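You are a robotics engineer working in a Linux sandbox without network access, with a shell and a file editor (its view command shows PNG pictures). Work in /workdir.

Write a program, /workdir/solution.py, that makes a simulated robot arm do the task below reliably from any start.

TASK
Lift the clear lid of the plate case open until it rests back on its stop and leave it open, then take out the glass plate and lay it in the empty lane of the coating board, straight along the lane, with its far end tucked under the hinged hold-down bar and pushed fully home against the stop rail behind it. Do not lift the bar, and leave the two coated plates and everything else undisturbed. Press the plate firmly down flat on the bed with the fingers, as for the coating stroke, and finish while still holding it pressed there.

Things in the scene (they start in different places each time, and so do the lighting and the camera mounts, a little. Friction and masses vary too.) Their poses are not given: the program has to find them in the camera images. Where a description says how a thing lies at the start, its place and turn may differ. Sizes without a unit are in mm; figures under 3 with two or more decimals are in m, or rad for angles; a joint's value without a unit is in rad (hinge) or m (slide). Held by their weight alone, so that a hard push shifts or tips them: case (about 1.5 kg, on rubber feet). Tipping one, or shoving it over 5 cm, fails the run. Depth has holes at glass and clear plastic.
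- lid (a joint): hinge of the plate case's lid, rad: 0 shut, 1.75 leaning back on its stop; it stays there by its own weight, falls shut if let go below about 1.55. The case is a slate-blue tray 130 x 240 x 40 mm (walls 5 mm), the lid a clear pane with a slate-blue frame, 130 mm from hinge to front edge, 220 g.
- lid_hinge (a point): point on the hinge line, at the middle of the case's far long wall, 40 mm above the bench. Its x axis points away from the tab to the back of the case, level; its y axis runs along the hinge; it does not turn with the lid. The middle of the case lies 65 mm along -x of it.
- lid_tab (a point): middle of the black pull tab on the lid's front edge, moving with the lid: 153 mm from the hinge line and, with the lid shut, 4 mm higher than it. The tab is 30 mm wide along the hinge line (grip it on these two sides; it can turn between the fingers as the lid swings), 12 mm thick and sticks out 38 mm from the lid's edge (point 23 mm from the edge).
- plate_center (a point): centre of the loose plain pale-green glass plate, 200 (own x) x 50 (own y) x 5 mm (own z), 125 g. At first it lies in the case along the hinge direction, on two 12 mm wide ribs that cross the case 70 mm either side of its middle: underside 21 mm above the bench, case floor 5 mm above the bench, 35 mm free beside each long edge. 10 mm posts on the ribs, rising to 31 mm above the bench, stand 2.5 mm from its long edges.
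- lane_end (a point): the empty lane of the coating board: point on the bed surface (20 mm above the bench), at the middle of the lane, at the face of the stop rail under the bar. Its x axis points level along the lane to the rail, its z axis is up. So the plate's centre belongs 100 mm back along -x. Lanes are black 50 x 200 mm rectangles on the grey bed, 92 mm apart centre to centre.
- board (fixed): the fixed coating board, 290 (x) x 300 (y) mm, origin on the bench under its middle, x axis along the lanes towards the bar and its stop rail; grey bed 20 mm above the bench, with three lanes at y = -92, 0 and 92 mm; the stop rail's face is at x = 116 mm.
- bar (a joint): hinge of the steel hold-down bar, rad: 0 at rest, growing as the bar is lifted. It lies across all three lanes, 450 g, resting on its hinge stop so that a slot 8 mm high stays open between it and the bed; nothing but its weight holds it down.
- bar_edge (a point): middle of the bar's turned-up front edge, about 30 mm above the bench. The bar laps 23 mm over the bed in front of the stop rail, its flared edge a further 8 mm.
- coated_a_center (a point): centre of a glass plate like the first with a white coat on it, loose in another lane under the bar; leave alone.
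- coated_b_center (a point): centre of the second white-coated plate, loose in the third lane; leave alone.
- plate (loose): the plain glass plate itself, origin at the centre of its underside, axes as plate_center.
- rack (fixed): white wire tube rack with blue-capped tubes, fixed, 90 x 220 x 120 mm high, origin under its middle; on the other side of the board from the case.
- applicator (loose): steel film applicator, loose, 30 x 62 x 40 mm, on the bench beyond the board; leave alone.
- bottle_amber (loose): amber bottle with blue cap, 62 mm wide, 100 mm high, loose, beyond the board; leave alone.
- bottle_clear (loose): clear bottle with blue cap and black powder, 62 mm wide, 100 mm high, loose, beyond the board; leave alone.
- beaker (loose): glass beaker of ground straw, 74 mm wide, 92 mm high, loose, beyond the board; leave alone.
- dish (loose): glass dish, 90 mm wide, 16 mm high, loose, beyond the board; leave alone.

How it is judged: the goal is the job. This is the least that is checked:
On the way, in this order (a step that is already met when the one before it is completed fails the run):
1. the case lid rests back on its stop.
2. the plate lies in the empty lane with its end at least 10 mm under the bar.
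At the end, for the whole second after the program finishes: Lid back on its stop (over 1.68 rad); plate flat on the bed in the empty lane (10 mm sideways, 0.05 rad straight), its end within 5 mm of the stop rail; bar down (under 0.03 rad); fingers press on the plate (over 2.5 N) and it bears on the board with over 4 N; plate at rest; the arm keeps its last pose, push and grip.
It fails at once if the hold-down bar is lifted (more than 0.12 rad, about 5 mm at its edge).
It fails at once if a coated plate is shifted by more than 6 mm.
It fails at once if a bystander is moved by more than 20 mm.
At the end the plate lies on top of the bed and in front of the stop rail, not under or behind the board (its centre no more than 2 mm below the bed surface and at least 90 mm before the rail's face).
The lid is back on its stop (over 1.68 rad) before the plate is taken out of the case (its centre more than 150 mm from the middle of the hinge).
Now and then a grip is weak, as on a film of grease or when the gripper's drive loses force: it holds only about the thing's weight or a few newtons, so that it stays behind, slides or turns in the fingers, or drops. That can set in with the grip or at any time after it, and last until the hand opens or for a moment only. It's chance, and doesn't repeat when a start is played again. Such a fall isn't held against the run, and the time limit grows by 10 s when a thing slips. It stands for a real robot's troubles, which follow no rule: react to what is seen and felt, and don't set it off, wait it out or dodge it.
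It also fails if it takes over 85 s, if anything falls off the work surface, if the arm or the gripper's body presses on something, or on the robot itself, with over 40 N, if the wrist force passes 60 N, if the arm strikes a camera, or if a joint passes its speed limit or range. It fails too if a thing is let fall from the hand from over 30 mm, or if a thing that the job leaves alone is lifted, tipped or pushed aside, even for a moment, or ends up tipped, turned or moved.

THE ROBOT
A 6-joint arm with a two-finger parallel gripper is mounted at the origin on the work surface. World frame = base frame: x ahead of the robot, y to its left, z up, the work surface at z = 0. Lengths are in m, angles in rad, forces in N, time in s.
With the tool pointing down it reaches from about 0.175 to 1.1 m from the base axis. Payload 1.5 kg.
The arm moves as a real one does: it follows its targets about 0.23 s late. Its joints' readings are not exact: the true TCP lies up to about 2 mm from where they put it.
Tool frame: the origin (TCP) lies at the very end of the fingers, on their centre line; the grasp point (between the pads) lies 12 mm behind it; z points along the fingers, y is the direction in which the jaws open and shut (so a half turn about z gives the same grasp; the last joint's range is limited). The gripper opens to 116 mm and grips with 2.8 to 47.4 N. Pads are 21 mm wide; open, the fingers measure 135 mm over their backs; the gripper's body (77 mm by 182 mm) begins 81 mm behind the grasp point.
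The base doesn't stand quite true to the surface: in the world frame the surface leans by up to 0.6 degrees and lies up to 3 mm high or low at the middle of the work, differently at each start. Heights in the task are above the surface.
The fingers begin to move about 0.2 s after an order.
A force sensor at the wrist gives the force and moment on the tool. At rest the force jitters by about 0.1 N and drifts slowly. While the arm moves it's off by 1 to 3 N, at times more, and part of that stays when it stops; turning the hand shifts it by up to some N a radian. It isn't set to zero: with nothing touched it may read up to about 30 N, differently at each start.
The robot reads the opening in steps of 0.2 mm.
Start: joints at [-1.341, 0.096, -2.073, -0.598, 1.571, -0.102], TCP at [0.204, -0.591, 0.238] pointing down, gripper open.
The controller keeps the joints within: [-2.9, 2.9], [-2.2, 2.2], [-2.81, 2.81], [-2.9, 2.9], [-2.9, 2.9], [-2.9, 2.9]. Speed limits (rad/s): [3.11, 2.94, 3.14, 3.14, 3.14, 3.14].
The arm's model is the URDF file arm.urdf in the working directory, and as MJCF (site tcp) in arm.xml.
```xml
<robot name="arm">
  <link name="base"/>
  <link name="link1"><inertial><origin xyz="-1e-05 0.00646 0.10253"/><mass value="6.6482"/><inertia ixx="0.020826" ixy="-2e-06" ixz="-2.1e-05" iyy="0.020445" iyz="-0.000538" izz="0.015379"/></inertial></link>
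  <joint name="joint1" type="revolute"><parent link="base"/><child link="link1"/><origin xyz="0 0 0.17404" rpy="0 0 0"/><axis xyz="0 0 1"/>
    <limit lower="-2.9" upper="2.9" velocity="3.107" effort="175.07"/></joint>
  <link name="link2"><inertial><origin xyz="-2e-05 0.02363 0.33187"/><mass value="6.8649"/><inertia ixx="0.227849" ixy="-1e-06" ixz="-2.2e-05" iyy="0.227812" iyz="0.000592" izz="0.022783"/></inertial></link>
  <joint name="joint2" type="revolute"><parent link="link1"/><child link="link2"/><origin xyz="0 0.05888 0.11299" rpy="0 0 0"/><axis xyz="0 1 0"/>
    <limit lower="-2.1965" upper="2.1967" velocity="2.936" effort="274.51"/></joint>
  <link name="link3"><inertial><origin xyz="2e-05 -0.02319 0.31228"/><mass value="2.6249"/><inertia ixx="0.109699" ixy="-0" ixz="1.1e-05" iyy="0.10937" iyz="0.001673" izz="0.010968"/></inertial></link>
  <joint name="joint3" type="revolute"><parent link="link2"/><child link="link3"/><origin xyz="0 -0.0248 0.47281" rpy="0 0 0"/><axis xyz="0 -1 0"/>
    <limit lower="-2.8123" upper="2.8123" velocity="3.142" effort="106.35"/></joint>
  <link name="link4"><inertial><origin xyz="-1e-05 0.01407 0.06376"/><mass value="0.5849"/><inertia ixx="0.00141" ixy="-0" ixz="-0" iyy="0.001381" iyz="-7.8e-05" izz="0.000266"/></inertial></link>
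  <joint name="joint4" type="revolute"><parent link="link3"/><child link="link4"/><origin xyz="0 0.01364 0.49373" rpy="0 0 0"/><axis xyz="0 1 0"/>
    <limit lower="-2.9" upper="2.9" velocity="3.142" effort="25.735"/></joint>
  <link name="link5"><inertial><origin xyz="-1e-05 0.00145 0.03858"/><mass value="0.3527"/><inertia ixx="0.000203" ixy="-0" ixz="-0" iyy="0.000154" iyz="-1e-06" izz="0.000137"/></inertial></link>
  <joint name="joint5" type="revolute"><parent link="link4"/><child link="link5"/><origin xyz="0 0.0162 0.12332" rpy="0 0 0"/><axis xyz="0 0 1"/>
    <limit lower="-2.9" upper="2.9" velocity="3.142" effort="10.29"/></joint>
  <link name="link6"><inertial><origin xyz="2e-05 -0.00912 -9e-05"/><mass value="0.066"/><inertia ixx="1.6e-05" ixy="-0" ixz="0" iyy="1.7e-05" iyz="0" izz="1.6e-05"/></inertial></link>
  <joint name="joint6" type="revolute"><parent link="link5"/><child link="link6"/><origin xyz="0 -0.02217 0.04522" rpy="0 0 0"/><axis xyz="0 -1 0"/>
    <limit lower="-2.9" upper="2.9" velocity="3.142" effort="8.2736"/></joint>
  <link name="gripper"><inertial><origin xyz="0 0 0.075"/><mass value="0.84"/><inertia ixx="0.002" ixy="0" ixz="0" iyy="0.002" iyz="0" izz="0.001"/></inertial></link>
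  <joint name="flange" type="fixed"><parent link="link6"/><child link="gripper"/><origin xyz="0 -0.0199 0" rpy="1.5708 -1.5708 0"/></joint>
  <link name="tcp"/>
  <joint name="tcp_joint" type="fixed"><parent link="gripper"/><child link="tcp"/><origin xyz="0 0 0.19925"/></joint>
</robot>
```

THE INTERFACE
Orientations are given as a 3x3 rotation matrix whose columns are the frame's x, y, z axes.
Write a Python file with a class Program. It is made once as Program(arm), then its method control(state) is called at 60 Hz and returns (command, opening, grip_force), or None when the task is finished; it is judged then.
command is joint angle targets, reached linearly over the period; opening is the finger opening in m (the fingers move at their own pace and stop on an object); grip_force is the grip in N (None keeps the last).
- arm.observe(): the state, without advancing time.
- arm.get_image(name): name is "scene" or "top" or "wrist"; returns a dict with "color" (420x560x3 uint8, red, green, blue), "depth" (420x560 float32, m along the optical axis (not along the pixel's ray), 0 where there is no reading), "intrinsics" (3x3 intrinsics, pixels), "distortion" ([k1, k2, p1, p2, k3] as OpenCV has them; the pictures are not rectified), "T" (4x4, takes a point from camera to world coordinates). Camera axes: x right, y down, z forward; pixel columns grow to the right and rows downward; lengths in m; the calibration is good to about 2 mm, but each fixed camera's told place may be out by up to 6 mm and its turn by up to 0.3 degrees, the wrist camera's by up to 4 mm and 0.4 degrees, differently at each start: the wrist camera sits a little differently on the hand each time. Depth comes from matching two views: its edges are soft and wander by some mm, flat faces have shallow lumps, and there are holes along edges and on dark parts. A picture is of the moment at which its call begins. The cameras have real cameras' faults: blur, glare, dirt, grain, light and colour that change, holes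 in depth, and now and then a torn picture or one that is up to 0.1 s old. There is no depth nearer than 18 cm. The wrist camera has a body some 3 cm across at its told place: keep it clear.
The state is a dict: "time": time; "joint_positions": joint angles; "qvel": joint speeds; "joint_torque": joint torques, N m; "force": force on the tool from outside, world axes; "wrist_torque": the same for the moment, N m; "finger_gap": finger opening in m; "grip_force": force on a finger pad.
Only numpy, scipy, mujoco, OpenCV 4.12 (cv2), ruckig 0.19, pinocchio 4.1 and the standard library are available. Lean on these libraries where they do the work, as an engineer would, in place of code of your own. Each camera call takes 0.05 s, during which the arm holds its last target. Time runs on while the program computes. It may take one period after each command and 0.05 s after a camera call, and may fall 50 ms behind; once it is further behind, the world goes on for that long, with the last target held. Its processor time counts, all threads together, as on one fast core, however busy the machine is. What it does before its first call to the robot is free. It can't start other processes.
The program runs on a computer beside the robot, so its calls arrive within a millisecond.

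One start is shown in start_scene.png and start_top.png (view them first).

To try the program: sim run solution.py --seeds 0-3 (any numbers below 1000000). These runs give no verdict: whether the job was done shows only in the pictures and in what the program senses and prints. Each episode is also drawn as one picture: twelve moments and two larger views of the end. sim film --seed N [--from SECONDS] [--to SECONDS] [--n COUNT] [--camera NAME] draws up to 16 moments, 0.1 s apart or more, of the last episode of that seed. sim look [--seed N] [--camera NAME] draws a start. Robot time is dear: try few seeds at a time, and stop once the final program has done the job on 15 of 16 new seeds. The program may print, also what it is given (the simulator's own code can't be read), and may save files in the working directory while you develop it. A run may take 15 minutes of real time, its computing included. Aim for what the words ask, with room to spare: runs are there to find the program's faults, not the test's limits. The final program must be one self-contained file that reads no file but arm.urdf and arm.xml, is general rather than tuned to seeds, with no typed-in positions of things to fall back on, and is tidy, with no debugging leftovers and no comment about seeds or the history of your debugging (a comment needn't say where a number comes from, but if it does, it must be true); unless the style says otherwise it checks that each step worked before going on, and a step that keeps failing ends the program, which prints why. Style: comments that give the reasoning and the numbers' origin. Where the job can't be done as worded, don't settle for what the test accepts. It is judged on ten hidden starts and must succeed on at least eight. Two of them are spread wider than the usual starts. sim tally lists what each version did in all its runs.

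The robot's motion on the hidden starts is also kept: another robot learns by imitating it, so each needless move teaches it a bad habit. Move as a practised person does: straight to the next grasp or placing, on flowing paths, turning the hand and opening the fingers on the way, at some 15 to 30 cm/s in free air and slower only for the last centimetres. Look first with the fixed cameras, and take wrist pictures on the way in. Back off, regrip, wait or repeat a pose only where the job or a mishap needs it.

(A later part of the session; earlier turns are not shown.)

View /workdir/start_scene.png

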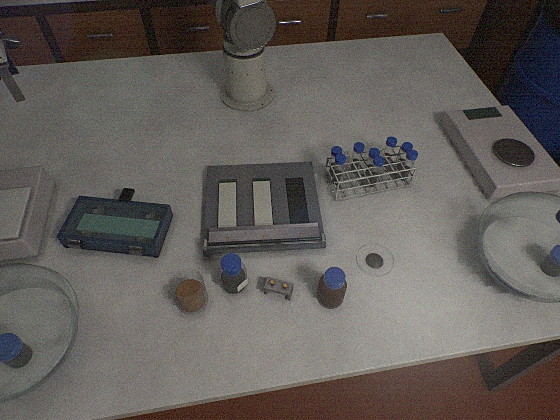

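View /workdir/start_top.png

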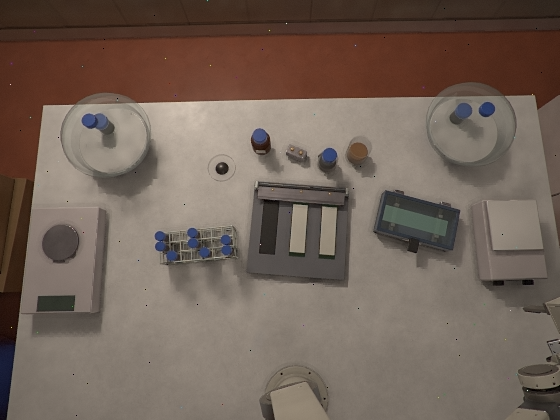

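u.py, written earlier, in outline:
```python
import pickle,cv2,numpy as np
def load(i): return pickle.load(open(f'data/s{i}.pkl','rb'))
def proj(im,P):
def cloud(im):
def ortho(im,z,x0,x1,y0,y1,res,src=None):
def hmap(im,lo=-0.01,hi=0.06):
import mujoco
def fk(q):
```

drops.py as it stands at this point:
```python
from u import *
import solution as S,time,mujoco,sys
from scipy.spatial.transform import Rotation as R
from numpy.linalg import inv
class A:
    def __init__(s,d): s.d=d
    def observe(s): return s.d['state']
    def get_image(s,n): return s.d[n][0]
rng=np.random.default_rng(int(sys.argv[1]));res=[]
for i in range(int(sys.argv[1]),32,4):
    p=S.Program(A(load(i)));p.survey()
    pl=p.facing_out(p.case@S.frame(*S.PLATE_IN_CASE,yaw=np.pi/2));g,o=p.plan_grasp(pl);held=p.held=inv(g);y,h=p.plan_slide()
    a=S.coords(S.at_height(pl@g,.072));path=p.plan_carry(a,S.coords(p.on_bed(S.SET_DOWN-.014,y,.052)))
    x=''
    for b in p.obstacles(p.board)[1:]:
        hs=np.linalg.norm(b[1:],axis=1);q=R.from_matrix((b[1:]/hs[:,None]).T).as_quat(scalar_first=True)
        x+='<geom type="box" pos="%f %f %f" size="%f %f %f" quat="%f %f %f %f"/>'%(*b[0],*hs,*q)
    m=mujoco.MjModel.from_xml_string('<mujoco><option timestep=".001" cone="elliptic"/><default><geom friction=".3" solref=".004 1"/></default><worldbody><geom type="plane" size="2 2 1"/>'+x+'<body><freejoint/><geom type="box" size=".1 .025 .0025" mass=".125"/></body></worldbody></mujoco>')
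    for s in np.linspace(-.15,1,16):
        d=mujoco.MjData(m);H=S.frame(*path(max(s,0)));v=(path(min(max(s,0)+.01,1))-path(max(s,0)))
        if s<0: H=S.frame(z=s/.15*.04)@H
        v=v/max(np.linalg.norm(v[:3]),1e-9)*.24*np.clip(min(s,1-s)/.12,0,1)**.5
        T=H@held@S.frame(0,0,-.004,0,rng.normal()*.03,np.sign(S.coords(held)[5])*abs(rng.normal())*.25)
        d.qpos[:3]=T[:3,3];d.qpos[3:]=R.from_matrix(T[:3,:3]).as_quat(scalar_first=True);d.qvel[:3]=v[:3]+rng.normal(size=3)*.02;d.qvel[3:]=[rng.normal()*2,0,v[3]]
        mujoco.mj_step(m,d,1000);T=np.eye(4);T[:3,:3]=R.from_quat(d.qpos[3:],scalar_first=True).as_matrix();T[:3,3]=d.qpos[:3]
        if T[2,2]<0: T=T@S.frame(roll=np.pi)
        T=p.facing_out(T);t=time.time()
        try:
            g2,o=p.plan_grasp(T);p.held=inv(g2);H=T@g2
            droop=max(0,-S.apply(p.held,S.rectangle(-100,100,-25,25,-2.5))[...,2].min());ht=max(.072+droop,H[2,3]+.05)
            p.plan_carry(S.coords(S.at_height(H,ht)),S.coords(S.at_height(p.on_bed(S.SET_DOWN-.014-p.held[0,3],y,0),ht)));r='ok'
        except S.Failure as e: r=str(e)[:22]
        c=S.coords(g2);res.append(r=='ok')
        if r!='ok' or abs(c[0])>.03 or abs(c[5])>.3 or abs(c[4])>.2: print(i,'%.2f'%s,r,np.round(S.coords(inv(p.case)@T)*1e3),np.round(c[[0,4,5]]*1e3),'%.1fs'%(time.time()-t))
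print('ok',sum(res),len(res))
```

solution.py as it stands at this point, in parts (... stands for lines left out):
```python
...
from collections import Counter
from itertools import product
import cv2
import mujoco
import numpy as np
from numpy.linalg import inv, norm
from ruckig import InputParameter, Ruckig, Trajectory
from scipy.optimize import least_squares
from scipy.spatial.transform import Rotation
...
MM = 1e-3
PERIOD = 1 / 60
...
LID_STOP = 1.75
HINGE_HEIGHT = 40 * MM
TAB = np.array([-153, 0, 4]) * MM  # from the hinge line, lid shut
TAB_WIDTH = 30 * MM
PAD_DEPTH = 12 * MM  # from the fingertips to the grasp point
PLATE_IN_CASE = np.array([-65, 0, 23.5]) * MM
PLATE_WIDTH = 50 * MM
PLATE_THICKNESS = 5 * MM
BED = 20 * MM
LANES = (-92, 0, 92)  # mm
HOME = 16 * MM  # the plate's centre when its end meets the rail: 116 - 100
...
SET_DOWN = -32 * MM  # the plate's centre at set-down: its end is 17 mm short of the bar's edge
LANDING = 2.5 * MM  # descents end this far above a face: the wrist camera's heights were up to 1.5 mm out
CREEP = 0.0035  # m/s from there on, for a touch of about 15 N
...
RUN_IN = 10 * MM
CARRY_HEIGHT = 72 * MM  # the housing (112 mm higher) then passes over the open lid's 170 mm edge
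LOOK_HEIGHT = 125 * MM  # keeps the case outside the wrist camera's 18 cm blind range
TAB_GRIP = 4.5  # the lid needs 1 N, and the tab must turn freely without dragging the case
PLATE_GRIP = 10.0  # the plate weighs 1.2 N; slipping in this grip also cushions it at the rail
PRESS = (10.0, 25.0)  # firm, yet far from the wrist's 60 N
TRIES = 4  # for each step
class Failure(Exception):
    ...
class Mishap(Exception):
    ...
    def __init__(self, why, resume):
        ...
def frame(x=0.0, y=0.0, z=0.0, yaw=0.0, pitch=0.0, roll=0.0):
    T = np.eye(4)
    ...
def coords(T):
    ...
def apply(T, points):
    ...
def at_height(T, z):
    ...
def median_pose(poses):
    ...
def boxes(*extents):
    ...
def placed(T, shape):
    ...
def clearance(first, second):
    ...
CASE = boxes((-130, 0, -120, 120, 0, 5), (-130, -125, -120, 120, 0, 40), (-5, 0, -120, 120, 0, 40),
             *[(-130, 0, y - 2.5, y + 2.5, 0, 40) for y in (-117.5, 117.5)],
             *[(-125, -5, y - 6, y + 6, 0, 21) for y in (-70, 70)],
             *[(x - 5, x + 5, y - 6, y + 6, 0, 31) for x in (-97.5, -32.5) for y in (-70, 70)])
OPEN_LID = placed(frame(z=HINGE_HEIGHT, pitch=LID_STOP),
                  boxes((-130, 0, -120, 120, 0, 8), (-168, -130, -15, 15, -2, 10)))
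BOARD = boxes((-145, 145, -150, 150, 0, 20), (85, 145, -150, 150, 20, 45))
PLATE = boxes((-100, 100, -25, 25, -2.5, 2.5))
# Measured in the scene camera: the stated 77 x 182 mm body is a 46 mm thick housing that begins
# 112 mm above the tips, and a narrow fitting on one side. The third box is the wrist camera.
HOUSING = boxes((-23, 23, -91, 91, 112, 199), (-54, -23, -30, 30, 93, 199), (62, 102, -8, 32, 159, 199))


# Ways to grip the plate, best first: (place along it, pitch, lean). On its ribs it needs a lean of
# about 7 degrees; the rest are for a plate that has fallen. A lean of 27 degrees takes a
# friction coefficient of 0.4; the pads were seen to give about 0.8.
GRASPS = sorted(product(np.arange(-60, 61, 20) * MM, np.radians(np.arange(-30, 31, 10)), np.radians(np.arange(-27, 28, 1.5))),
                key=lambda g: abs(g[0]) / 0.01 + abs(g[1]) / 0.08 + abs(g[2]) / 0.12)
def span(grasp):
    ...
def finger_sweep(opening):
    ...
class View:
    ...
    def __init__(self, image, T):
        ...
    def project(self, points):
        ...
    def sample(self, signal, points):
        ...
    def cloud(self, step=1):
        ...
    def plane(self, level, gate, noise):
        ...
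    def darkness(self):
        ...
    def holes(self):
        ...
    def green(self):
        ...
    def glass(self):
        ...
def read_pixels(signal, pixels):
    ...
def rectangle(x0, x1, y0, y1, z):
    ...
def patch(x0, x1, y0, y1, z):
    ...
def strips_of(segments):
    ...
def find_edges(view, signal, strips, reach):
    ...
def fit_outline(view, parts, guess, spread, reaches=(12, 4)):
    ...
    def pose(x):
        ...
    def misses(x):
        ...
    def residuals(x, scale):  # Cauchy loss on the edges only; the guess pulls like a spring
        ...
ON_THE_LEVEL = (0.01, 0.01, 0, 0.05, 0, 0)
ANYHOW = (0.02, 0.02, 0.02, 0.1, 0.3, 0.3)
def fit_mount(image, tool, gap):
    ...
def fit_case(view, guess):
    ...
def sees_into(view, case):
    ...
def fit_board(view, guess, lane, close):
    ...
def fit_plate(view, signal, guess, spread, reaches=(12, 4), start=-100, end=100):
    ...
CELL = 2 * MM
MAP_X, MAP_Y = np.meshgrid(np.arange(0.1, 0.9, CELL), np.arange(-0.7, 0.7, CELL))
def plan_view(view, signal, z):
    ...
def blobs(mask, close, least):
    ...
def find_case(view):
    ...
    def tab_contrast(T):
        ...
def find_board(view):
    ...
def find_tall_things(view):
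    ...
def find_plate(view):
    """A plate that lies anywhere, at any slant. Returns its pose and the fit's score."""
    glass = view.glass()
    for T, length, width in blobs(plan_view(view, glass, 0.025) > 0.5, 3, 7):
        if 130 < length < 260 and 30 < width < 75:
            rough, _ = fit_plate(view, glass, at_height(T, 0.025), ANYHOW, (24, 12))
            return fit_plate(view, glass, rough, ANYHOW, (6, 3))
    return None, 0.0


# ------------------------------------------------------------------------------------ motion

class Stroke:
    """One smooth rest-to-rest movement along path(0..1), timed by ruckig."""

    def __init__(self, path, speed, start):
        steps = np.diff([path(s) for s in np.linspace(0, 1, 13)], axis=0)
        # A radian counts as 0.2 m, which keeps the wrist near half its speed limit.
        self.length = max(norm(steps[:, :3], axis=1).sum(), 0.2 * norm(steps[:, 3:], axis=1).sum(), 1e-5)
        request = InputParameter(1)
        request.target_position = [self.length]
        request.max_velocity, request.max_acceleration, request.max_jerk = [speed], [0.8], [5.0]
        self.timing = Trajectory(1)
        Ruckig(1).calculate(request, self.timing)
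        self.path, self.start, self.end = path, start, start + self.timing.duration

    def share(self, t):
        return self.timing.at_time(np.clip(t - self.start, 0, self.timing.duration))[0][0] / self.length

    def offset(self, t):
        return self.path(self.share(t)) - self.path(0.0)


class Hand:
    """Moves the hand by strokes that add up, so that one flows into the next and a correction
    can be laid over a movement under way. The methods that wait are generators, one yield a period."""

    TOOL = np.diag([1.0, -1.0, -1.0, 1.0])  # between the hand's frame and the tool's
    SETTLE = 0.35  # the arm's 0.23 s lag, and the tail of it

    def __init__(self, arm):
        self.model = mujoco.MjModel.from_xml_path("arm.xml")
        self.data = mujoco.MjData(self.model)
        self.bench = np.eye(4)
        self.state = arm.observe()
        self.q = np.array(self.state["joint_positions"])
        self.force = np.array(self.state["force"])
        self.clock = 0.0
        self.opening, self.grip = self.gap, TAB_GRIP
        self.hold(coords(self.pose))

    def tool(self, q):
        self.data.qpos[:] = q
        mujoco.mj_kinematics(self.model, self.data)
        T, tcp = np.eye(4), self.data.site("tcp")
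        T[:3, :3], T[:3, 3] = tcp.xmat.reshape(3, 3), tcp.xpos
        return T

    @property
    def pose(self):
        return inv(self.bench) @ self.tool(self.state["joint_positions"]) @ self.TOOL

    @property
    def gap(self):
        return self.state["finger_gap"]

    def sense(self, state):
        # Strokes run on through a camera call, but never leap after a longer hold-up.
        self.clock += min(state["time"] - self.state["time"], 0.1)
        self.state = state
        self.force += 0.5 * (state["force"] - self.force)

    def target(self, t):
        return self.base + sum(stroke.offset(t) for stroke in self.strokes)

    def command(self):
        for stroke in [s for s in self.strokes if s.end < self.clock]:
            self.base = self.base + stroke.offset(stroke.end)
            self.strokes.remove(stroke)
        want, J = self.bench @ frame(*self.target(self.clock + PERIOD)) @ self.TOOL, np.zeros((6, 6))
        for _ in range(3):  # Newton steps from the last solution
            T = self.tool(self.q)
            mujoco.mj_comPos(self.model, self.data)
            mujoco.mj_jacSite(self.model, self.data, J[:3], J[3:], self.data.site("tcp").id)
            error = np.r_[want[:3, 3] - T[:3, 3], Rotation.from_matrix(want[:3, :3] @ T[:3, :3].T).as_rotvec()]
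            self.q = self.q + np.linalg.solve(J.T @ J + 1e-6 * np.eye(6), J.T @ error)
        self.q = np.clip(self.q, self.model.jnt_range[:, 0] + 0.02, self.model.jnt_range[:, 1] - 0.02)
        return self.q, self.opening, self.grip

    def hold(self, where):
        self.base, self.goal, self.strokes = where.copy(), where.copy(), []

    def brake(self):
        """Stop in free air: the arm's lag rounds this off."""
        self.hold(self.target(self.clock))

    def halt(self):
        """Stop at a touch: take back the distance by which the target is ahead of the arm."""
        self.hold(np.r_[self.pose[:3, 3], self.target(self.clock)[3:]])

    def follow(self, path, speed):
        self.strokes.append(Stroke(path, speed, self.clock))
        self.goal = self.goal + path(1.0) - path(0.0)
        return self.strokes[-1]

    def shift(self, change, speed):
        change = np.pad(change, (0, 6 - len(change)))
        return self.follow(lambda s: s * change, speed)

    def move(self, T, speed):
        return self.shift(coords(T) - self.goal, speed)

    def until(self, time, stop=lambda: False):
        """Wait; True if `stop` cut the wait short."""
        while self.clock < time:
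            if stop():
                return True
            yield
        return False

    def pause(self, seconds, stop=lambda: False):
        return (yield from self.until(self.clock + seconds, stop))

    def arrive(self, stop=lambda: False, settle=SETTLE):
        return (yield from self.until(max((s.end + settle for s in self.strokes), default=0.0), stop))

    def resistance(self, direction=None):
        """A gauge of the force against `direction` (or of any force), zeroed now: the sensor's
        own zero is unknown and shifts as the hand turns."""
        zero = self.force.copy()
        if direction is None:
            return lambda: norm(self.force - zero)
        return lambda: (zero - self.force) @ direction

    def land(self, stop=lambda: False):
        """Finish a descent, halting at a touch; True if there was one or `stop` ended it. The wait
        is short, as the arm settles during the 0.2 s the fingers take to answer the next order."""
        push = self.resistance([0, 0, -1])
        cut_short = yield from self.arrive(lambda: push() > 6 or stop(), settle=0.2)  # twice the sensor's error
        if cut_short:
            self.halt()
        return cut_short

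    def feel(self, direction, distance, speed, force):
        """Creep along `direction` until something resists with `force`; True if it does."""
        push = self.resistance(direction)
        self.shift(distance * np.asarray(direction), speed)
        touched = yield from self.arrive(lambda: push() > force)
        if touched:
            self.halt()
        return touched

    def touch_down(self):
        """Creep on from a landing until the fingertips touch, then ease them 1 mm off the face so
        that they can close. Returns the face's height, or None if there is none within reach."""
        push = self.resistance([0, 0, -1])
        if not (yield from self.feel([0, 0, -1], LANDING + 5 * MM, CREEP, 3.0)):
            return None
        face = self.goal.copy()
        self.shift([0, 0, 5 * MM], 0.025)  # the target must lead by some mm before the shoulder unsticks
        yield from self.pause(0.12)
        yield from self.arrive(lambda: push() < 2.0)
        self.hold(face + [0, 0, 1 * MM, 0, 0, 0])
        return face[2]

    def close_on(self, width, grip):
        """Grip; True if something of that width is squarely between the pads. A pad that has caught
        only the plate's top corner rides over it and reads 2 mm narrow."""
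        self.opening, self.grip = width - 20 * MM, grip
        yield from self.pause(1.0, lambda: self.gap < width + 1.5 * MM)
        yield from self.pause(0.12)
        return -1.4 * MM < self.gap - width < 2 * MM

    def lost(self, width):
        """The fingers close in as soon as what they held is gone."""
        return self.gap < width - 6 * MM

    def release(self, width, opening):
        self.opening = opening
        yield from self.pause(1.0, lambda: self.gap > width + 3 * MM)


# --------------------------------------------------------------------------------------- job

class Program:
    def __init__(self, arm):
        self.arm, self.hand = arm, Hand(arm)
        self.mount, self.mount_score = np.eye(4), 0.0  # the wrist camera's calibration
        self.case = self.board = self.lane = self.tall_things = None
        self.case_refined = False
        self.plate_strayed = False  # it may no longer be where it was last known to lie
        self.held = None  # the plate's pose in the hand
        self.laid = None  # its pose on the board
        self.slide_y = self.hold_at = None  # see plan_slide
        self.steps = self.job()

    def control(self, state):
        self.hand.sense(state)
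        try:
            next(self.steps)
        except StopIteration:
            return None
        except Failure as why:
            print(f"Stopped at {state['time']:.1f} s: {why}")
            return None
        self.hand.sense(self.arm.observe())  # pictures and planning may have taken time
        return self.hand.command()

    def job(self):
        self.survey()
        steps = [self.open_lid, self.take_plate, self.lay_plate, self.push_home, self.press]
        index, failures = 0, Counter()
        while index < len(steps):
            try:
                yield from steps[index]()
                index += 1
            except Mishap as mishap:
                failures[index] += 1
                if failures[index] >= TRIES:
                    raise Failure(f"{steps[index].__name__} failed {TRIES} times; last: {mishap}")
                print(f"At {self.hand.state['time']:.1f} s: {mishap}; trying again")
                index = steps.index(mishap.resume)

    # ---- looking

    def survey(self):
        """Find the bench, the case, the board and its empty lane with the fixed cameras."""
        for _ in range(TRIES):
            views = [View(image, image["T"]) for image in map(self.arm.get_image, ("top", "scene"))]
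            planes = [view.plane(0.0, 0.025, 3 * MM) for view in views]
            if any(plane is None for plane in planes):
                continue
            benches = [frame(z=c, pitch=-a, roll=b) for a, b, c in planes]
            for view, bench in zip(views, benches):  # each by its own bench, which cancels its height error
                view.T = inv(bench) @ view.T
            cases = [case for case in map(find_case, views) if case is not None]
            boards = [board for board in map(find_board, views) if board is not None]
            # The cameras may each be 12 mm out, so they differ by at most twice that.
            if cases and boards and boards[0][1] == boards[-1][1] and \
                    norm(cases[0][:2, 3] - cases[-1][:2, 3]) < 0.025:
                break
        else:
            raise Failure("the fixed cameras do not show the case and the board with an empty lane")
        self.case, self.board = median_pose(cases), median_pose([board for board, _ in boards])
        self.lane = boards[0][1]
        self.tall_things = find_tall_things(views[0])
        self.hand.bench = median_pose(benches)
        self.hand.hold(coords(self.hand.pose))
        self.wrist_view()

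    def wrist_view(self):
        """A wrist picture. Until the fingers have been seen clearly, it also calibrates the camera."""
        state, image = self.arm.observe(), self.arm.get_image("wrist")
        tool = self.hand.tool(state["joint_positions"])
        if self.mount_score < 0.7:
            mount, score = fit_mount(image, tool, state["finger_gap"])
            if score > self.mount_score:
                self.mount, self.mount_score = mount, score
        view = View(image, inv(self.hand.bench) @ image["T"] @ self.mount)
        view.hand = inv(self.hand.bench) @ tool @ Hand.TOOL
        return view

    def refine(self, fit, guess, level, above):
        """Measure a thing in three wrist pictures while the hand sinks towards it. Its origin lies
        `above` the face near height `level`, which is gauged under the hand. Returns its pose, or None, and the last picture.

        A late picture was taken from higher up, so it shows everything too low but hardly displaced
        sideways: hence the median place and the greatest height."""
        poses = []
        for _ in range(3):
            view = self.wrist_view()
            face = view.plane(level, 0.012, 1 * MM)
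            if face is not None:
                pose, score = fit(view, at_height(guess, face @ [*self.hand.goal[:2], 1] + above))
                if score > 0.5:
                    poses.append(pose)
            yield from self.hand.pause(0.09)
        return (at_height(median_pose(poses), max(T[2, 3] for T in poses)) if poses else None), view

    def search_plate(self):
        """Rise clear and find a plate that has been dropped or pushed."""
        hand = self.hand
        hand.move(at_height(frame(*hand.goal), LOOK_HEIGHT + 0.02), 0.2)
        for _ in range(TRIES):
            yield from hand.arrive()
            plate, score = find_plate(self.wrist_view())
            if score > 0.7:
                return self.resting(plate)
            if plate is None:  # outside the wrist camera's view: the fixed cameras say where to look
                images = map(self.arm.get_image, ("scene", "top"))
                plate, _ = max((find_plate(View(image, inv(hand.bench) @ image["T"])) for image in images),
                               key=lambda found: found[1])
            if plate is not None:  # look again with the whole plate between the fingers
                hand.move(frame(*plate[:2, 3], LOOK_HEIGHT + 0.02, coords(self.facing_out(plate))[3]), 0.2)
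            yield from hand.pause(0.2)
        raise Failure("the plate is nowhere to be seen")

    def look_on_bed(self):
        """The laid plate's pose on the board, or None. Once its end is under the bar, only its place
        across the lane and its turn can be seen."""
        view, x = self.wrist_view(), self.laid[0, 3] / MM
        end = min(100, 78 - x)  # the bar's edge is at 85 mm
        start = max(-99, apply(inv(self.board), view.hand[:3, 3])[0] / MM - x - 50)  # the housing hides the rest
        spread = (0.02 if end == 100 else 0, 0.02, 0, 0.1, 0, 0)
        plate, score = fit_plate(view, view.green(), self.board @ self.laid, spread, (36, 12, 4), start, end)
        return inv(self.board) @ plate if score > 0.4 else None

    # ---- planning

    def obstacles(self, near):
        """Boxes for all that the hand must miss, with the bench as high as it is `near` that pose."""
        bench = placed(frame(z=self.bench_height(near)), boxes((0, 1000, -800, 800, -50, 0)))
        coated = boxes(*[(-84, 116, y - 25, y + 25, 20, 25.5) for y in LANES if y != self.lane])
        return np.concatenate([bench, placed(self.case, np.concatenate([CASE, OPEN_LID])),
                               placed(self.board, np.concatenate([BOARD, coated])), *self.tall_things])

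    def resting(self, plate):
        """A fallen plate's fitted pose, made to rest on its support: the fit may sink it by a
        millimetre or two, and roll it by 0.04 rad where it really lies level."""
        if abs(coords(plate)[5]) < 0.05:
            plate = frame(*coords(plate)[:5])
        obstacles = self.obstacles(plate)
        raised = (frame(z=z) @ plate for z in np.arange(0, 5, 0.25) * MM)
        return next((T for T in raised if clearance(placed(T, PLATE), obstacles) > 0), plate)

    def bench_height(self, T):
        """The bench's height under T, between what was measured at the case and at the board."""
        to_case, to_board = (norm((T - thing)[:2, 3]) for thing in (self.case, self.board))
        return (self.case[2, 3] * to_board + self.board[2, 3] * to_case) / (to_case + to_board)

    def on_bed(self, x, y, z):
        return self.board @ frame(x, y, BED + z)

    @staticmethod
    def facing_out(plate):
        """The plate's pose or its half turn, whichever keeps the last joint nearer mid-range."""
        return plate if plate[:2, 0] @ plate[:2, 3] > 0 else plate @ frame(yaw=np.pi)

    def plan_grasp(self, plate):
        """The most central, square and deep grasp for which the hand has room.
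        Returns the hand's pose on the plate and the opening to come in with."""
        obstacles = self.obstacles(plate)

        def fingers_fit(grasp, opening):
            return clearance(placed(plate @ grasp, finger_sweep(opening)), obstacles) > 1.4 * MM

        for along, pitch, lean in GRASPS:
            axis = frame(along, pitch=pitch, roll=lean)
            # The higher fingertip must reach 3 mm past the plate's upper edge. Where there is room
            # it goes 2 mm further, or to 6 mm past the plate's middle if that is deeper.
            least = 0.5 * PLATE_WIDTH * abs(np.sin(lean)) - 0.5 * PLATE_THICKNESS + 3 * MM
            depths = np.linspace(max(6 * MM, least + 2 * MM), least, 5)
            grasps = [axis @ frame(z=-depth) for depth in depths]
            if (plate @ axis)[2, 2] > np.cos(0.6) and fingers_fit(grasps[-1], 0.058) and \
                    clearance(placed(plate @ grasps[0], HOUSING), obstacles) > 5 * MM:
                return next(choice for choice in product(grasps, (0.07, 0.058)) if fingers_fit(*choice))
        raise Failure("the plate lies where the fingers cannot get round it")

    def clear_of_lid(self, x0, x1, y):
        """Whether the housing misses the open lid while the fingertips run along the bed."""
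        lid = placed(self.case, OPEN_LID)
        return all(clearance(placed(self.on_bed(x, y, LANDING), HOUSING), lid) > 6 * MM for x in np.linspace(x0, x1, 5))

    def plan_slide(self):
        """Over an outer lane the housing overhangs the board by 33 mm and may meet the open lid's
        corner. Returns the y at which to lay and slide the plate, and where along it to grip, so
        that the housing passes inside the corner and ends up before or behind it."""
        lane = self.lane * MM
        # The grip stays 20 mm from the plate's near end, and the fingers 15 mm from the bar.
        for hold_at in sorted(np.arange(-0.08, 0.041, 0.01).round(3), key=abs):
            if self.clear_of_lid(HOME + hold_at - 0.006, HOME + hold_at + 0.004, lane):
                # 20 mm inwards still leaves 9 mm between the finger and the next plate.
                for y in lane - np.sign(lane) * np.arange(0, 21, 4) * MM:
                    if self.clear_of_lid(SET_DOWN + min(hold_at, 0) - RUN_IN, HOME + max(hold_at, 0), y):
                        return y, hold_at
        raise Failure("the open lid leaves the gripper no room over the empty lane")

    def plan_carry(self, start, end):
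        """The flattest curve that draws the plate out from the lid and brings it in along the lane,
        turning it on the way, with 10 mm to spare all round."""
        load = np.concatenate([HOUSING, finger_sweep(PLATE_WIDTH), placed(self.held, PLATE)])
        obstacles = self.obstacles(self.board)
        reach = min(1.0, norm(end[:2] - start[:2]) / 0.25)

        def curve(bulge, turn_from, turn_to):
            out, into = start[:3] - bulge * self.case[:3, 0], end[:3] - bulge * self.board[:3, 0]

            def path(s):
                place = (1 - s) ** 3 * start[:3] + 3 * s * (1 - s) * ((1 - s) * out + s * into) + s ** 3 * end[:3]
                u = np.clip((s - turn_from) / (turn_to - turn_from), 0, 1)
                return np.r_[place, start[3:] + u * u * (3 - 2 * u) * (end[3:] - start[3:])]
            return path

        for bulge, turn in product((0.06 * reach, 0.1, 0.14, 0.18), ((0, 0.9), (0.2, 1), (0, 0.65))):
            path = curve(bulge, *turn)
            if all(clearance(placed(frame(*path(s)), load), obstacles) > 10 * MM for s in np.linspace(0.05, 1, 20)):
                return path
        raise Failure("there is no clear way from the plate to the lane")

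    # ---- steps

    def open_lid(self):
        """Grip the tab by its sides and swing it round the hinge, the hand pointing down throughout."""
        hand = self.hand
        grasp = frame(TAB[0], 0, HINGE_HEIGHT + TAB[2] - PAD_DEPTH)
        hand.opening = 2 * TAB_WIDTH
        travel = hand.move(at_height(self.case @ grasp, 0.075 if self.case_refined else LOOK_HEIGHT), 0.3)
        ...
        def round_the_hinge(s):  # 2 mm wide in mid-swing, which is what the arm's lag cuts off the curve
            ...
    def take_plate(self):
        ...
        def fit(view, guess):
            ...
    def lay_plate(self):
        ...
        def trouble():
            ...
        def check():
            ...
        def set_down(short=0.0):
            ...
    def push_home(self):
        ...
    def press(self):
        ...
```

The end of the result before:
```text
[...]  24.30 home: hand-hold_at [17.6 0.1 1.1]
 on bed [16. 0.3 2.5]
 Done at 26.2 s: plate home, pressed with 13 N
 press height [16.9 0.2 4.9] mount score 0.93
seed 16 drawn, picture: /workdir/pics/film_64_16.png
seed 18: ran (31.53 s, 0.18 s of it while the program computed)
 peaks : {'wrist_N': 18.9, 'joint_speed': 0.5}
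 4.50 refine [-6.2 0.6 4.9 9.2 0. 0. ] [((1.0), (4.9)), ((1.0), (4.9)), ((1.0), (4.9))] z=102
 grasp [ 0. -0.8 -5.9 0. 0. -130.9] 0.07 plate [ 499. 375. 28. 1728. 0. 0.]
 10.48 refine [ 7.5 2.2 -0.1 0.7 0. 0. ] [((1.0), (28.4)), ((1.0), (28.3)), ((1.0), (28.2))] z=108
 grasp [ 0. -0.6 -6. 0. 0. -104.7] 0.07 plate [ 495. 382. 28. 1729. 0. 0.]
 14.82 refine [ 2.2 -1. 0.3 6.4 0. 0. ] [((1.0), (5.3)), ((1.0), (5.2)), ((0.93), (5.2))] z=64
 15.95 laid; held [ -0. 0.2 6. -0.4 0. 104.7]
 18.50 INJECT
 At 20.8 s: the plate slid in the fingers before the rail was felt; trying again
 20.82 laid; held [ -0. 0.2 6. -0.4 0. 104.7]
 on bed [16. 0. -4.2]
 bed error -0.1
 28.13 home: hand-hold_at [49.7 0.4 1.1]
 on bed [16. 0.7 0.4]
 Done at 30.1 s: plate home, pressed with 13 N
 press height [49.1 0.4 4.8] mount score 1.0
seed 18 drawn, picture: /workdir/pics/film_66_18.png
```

```bash
cd /workdir && cat > wide.py <<'E'
from u import *
import solution as S,time,sys
from numpy.linalg import inv
np.set_printoptions(suppress=True,linewidth=200,precision=3)
class A:
    def __init__(s,d): s.d=d
    def observe(s): return s.d['state']
    def get_image(s,n): return s.d[n][0]
P=[]
for i in range(32):
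    p=S.Program(A(load(i)));p.survey();P.append(p)
rows=[]
for p in P:
    c,b=S.coords(p.case@S.frame(-.065)),S.coords(p.board);sg=np.sign(c[1])
    rows.append([c[0],c[1]*sg,c[3]*sg,b[0],b[1]*sg,b[3]*sg,sg, S.clearance(S.placed(p.case,S.CASE),S.placed(p.board,S.BOARD))])
R=np.array(rows);print(R.min(0));print(R.max(0));print(np.corrcoef(R[:,:6].T))
lo,hi=R[:,:6].min(0),R[:,:6].max(0);mid,half=(lo+hi)/2,(hi-lo)/2
rng=np.random.default_rng(0);from collections import Counter
for k in 1.0,1.3,1.6:
  res=Counter()
  while sum(res.values())<300:
    p=P[rng.integers(32)];v=mid+k*half*rng.uniform(-1,1,6);sg=rng.choice([-1,1])
    p.case=S.frame(v[0],v[1]*sg,0,v[2]*sg)@S.frame(.065);p.board=S.frame(v[3],v[4]*sg,0,v[5]*sg);p.lane=rng.choice(S.LANES);p.tall_things=[]
    if S.clearance(S.placed(p.case,np.concatenate([S.CASE,S.OPEN_LID])),S.placed(p.board,S.BOARD))<.015: continue
    try:
        pl=p.facing_out(p.case@S.frame(*S.PLATE_IN_CASE,yaw=np.pi/2));g,o=p.plan_grasp(pl);p.held=inv(g);y,h=p.plan_slide()
        path=p.plan_carry(S.coords(S.at_height(pl@g,.072)),S.coords(p.on_bed(S.SET_DOWN-.014,y,.052)));res['ok']+=1
    except S.Failure as e: res[str(e)[:25]]+=1;print(k,v,p.lane*sg,round(S.clearance(S.placed(p.case,S.CASE),S.placed(p.board,S.BOARD)),3),str(e)[:25])
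  print(k,res)
E
python3 wide.py
```

```bash
cd /workdir && python3 endv.py 16 18; cat endv.py
```

```text
[ 0.381  0.294 -0.331  0.499 -0.022 -0.139 -1.     0.029]
[0.557 0.433 0.483 0.56  0.02  0.131 1.    0.154]
[[ 1.    -0.23  -0.23  -0.094 -0.084  0.212]
 [-0.23   1.     0.166  0.304 -0.026  0.068]
 [-0.23   0.166  1.     0.012  0.108  0.286]
 [-0.094  0.304  0.012  1.    -0.19   0.054]
 [-0.084 -0.026  0.108 -0.19   1.    -0.352]
 [ 0.212  0.068  0.286  0.054 -0.352  1.   ]]
1.0 [ 0.421  0.381 -0.263  0.549  0.011 -0.074] 92 0.079 there is no clear way fro
1.0 [ 0.408  0.311 -0.269  0.531 -0.015  0.079] 92 0.05 there is no clear way fro
1.0 [ 0.5    0.296 -0.218  0.548 -0.008  0.012] 92 0.023 the open lid leaves the g
1.0 [ 0.383  0.343 -0.203  0.527  0.016  0.052] 92 0.051 there is no clear way fro
1.0 Counter({'ok': 296, 'there is no clear way fro': 3, 'the open lid leaves the g': 1})
1.3 [ 0.406  0.4   -0.439  0.498  0.003 -0.078] 92 0.104 there is no clear way fro
1.3 [ 0.404  0.354 -0.396  0.554  0.004  0.146] 0 0.082 there is no clear way fro
1.3 [ 0.389  0.332 -0.165  0.529  0.001 -0.082] 92 0.044 there is no clear way fro
1.3 [ 0.382  0.356 -0.211  0.557 -0.004  0.152] 92 0.097 there is no clear way fro
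1.3 [ 0.412  0.305 -0.399  0.547 -0.01   0.002] 0 0.03 there is no clear way fro
1.3 [ 0.414  0.357 -0.427  0.525 -0.006 -0.162] 92 0.058 there is no clear way fro
1.3 [ 0.362  0.292 -0.365  0.563  0.023 -0.098] 0 0.039 there is no clear way fro
1.3 Counter({'ok': 293, 'there is no clear way fro': 7})
1.6 [ 0.449  0.435 -0.458  0.573  0.025  0.078] 92 0.132 there is no clear way fro
1.6 [ 0.394  0.325 -0.461  0.514 -0.016 -0.212] 0 0.026 there is no clear way fro
1.6 [ 0.369  0.399 -0.394  0.512  0.003 -0.154] 92 0.087 there is no clear way fro
1.6 [ 0.416  0.469 -0.477  0.566 -0.01  -0.202] -92 0.156 there is no clear way fro
1.6 [ 0.406  0.41  -0.512  0.561  0.01  -0.136] -92 0.09 there is no clear way fro
1.6 [ 0.337  0.255 -0.019  0.567 -0.006 -0.006] 0 0.023 there is no clear way fro
1.6 [ 0.343  0.465 -0.548  0.548 -0.007 -0.037] 92 0.177 there is no clear way fro
1.6 [ 0.43   0.358 -0.177  0.576 -0.006 -0.196] 92 0.06 there is no clear way fro
1.6 [ 0.345  0.381 -0.411  0.528 -0.032  0.11 ] 0 0.145 there is no clear way fro
1.6 [ 0.351  0.458 -0.533  0.569  0.009  0.037] 0 0.171 there is no clear way fro
1.6 [ 0.334  0.257 -0.459  0.518  0.003  0.008] 92 0.016 there is no clear way fro
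1.6 [ 0.387  0.445 -0.51   0.496  0.017 -0.129] 92 0.126 there is no clear way fro
1.6 [ 0.357  0.256 -0.527  0.574 -0.025 -0.197] 92 0.078 there is no clear way fro
1.6 [ 0.366  0.34  -0.569  0.568 -0.026 -0.089] 92 0.105 there is no clear way fro
1.6 [ 0.344  0.332 -0.433  0.481 -0.003  0.167] -92 0.067 there is no clear way fro
1.6 [ 0.41   0.317 -0.392  0.553 -0.03  -0.157] 0 0.039 there is no clear way fro
1.6 [ 0.43   0.339 -0.549  0.534 -0.027  0.059] 0 0.086 there is no clear way fro
1.6 [ 0.347  0.375 -0.354  0.554 -0.026 -0.118] 92 0.092 there is no clear way fro
1.6 [ 0.398  0.461 -0.404  0.539 -0.007 -0.103] 92 0.167 there is no clear way fro
1.6 [ 0.439  0.459 -0.512  0.565 -0.01  -0.21 ] 92 0.148 there is no clear way fro
1.6 [ 0.384  0.377 -0.436  0.531 -0.027 -0.171] 92 0.09 there is no clear way fro
1.6 [ 0.358  0.448 -0.463  0.571 -0.005 -0.033] -92 0.16 there is no clear way fro
1.6 Counter({'ok': 278, 'there is no clear way fro': 22})
```

```text
from u import *
import sys,solution as S
from numpy.linalg import inv
o=[]
for tag in sys.argv[1:]:
    L,ims,keep=run(tag);row=[]
    for cam in('top','scene'):
        im=[i for i in ims if i[0]==cam][-1][2];v=S.View(im,inv(keep['bench'])@im['T'])
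        X,Y=np.meshgrid(np.arange(.16,-.16,-.001),np.arange(.2,-.2,-.001),indexing='ij')
        uv=v.project(S.apply(keep['board'],np.dstack([X,Y,X*0+.025]))).astype(np.float32)
        c=cv2.remap(im['color'][...,::-1],uv,None,cv2.INTER_CUBIC);c=np.clip(c*(120/np.median(c)),0,255).astype(np.uint8);cv2.putText(c,tag,(5,20),0,.7,(0,0,255),2);row.append(c)
    o.append(np.hstack(row))
if len(o)%2:o.append(o[0]*0)
cv2.imwrite('a.png',np.vstack([np.hstack(o[i:i+2]) for i in range(0,len(o),2)]))
```

```bash
cd /workdir && cat > wide2.py <<'E'
exec(open('wide.py').read().split("for k in 1.0")[0])
from itertools import product
for v,lane in ([0.421,0.381,-0.263,0.549,0.011,-0.074],92),([0.408,0.311,-0.269,0.531,-0.015,0.079],92),([0.412,0.305,-0.399,0.547,-0.01,0.002],0),([0.358,0.448,-0.463,0.571,-0.005,-0.033],-92),([0.337,0.255,-0.019,0.567,-0.006,-0.006],0):
  for sg in 1,-1:
    p=P[0];p.case=S.frame(v[0],v[1]*sg,0,v[2]*sg)@S.frame(.065);p.board=S.frame(v[3],v[4]*sg,0,v[5]*sg);p.lane=lane*sg;p.tall_things=[]
    pl=p.facing_out(p.case@S.frame(*S.PLATE_IN_CASE,yaw=np.pi/2));g,o=p.plan_grasp(pl);p.held=inv(g);y,h=p.plan_slide()
    start,end=S.coords(S.at_height(pl@g,.072)),S.coords(p.on_bed(S.SET_DOWN-.014,y,.052))
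    load = np.concatenate([S.HOUSING, S.finger_sweep(.05), S.placed(p.held, S.PLATE)]);ob=p.obstacles(p.board)
    print(v,sg,start,end)
    for bulge,(a,b) in product((.06,.1,.14,.18,.24),((0,.9),(.2,1),(.35,1),(.5,1))):
        out, into = start[:3] - bulge * p.case[:3, 0], end[:3] - bulge * p.board[:3, 0]
        def path(s):
            place = (1 - s) ** 3 * start[:3] + 3 * s * (1 - s) * ((1 - s) * out + s * into) + s ** 3 * end[:3]
            u = np.clip((s - a) / (b - a), 0, 1)
            return np.r_[place, start[3:] + u * u * (3 - 2 * u) * (end[3:] - start[3:])]
        c=[S.clearance(S.placed(S.frame(*path(s)), load), ob) for s in np.linspace(.05,1,20)]
        print('%.0f@%d'%(min(c)*1e3,np.argmin(c)),end=' | ' if a==.5 else ' ')
    print()
E
python3 wide2.py | tail -20
```

View /workdir/a.png

```text
[0.421, 0.381, -0.263, 0.549, 0.011, -0.074] 1 [ 0.422  0.381  0.072  1.308  0.    -0.131] [ 0.51   0.106  0.072 -0.074  0.     0.   ]
-44@9 -41@10 -29@10 -26@11 | -40@10 -34@11 -25@11 -27@12 | -16@11 -16@12 -16@12 -11@13 | 3@12 5@12 2@12 3@13 | 28@0 27@0 23@14 25@14 | 
[0.421, 0.381, -0.263, 0.549, 0.011, -0.074] -1 [ 0.422 -0.381  0.072 -1.308  0.     0.131] [ 0.51  -0.106  0.072  0.074  0.     0.   ]
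-44@9 -41@10 -29@10 -26@11 | -40@10 -34@11 -25@11 -27@12 | -16@11 -16@12 -16@12 -11@13 | 3@12 5@12 2@12 3@13 | 28@0 27@0 23@14 25@14 | 
[0.408, 0.311, -0.269, 0.531, -0.015, 0.079] 1 [ 0.409  0.311  0.072  1.302  0.    -0.131] [0.478 0.073 0.072 0.079 0.    0.   ]
-44@10 -41@11 -33@11 -32@12 | -36@11 -33@12 -29@12 -33@13 | -13@12 -16@13 -15@13 -15@14 | 3@13 4@14 -0@14 2@14 | 17@18 17@18 17@18 16@15 | 
[0.408, 0.311, -0.269, 0.531, -0.015, 0.079] -1 [ 0.409 -0.311  0.072 -1.302  0.     0.131] [ 0.478 -0.073  0.072 -0.079  0.     0.   ]
-44@10 -41@11 -33@11 -32@12 | -36@11 -33@12 -29@12 -33@13 | -13@12 -16@13 -15@13 -15@14 | 3@13 4@14 -0@14 2@14 | 17@18 17@18 17@18 16@15 | 
[0.412, 0.305, -0.399, 0.547, -0.01, 0.002] 1 [ 0.413  0.305  0.072  1.172  0.    -0.131] [ 0.501 -0.01   0.072  0.002  0.     0.   ]
-44@8 -39@9 -27@9 -29@10 | -41@9 -35@10 -25@10 -29@11 | -27@10 -23@11 -23@11 -11@12 | -3@10 -2@11 2@11 2@12 | 26@12 27@0 27@0 27@0 | 
[0.412, 0.305, -0.399, 0.547, -0.01, 0.002] -1 [ 0.413 -0.305  0.072 -1.172 -0.     0.131] [ 0.501  0.01   0.072 -0.002  0.     0.   ]
-44@8 -39@9 -27@9 -29@10 | -41@9 -35@10 -25@10 -29@11 | -27@10 -23@11 -23@11 -11@12 | -3@10 -2@11 2@11 2@12 | 26@12 27@0 27@0 27@0 | 
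[0.358, 0.448, -0.463, 0.571, -0.005, -0.033] 1 [ 0.359  0.448  0.072  1.108  0.    -0.131] [ 0.522 -0.095  0.072 -0.033  0.     0.   ]
-33@6 -33@6 -23@6 -23@6 | -32@6 -31@7 -23@7 -21@7 | -36@7 -19@8 -25@8 -19@8 | -14@8 -13@8 2@8 9@8 | 16@8 26@8 27@0 24@9 | 
[0.358, 0.448, -0.463, 0.571, -0.005, -0.033] -1 [ 0.359 -0.448  0.072 -1.108  0.     0.131] [0.522 0.095 0.072 0.033 0.    0.   ]
-33@6 -33@6 -23@6 -23@6 | -32@6 -31@7 -23@7 -21@7 | -36@7 -19@8 -25@8 -19@8 | -14@8 -13@8 2@8 9@8 | 16@8 26@8 27@0 24@9 | 
[0.337, 0.255, -0.019, 0.567, -0.006, -0.006] 1 [ 0.338  0.255  0.072  1.552  0.    -0.131] [ 0.521 -0.006  0.072 -0.006  0.     0.   ]
-44@8 -43@9 -31@10 -21@10 | -42@9 -42@10 -28@11 -19@11 | -28@10 -31@11 -21@11 -25@12 | -9@11 -13@12 -12@12 -10@13 | 15@12 12@13 10@13 9@14 | 
[0.337, 0.255, -0.019, 0.567, -0.006, -0.006] -1 [ 0.338 -0.255  0.072 -1.552  0.     0.131] [0.521 0.006 0.072 0.006 0.    0.   ]
-44@8 -43@9 -31@10 -21@10 | -42@9 -42@10 -28@11 -19@11 | -28@10 -31@11 -21@11 -25@12 | -9@11 -13@12 -12@12 -10@13 | 15@12 12@13 10@13 9@14 |
```

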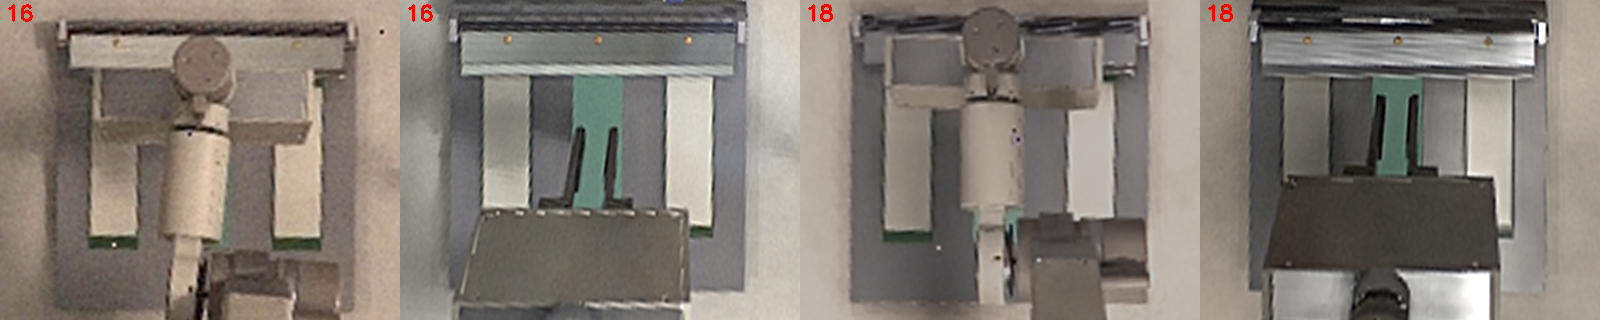

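```bash
cd /workdir && python3 - <<'E'
s=open('solution.py').read()
old=s[s.index("    def plan_carry"):s.index("    # ---- steps")]
new='''    def plan_carry(self, start, end):
        """The flattest curve that draws the plate out from the lid and brings it in along the lane,
        turning it on the way, with 10 mm to spare all round."""
        load = np.concatenate([HOUSING, finger_sweep(PLATE_WIDTH), placed(self.held, PLATE)])
        obstacles = self.obstacles(self.board)
        least = 0.06 * min(1.0, norm(end[:2] - start[:2]) / 0.25)  # a short carry needs little bend

        def curve(draw_out, run_in, turn_from, turn_to):
            out, into = start[:3] - draw_out * self.case[:3, 0], end[:3] - run_in * self.board[:3, 0]

            def path(s):
                place = (1 - s) ** 3 * start[:3] + 3 * s * (1 - s) * ((1 - s) * out + s * into) + s ** 3 * end[:3]
                u = np.clip((s - turn_from) / (turn_to - turn_from), 0, 1)
                return np.r_[place, start[3:] + u * u * (3 - 2 * u) * (end[3:] - start[3:])]
            return path

        bends = sorted(product((least, 0.12, 0.18, 0.24), (least, 0.12, 0.18, 0.24, 0.3)), key=norm)
        shares = sorted(np.linspace(0.05, 1, 20), key=lambda s: abs(s - 0.5))  # most curves fail midway
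        for bend, turn in product(bends, ((0, 0.9), (0.3, 1), (0, 0.65))):
            path = curve(*bend, *turn)
            if all(clearance(placed(frame(*path(s)), load), obstacles) > 10 * MM for s in shares):
                return path
        raise Failure("there is no clear way from the plate to the lane")

'''
s=s.replace(old,new)
s=s.replace('''        return np.concatenate([bench, placed(self.case''','''        return np.concatenate([bench, ROBOT, placed(self.case''')
s=s.replace('''PLATE = boxes((-100, 100, -25, 25, -2.5, 2.5))
''','''PLATE = boxes((-100, 100, -25, 25, -2.5, 2.5))
ROBOT = boxes((-120, 120, -120, 120, 0, 400))  # generous, so it also keeps the hand within the arm's reach
''')
open('solution.py','w').write(s)
s=open('wide.py').read()
s=s.replace("path=p.plan_carry(","t=time.process_time();path=p.plan_carry(").replace("res['ok']+=1","res['ok']+=1;TT.append((time.process_time()-t,min(np.linalg.norm(path(u)[:2]) for u in np.linspace(0,1,20)),S.Stroke(path,.24,0).length))").replace("  res=Counter()","  res=Counter();TT=[]").replace("  print(k,res)","  print(k,res,np.percentile(TT,[0,50,95,100],axis=0).T)")
open('wide.py','w').write(s)
E
sed -i 's/p.obstacles(p.board)\[1:\]/p.obstacles(p.board)[2:]/' drops.py; python3 wide.py | tail -n +9; grep -n "geom" arm.xml | head -20
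```

```text
1.0 [ 0.5    0.296 -0.218  0.548 -0.008  0.012] 92 0.023 the open lid leaves the g
1.0 Counter({'ok': 299, 'the open lid leaves the g': 1}) [[0.005 0.005 0.01  0.026]
 [0.36  0.445 0.481 0.499]
 [0.274 0.416 0.539 0.578]]
1.3 [ 0.362  0.292 -0.365  0.563  0.023 -0.098] 0 0.039 there is no clear way fro
1.3 Counter({'ok': 299, 'there is no clear way fro': 1}) [[0.005 0.005 0.018 0.032]
 [0.309 0.439 0.487 0.523]
 [0.253 0.435 0.56  0.639]]
1.6 [ 0.343  0.465 -0.548  0.548 -0.007 -0.037] 92 0.177 there is no clear way fro
1.6 [ 0.334  0.257 -0.459  0.518  0.003  0.008] 92 0.016 there is no clear way fro
1.6 [ 0.357  0.256 -0.527  0.574 -0.025 -0.197] 92 0.078 there is no clear way fro
1.6 [ 0.366  0.34  -0.569  0.568 -0.026 -0.089] 92 0.105 there is no clear way fro
1.6 [ 0.347  0.375 -0.354  0.554 -0.026 -0.118] 92 0.092 there is no clear way fro
1.6 Counter({'ok': 295, 'there is no clear way fro': 5}) [[0.005 0.007 0.024 0.067]
 [0.295 0.433 0.499 0.539]
 [0.245 0.452 0.586 0.706]]
```

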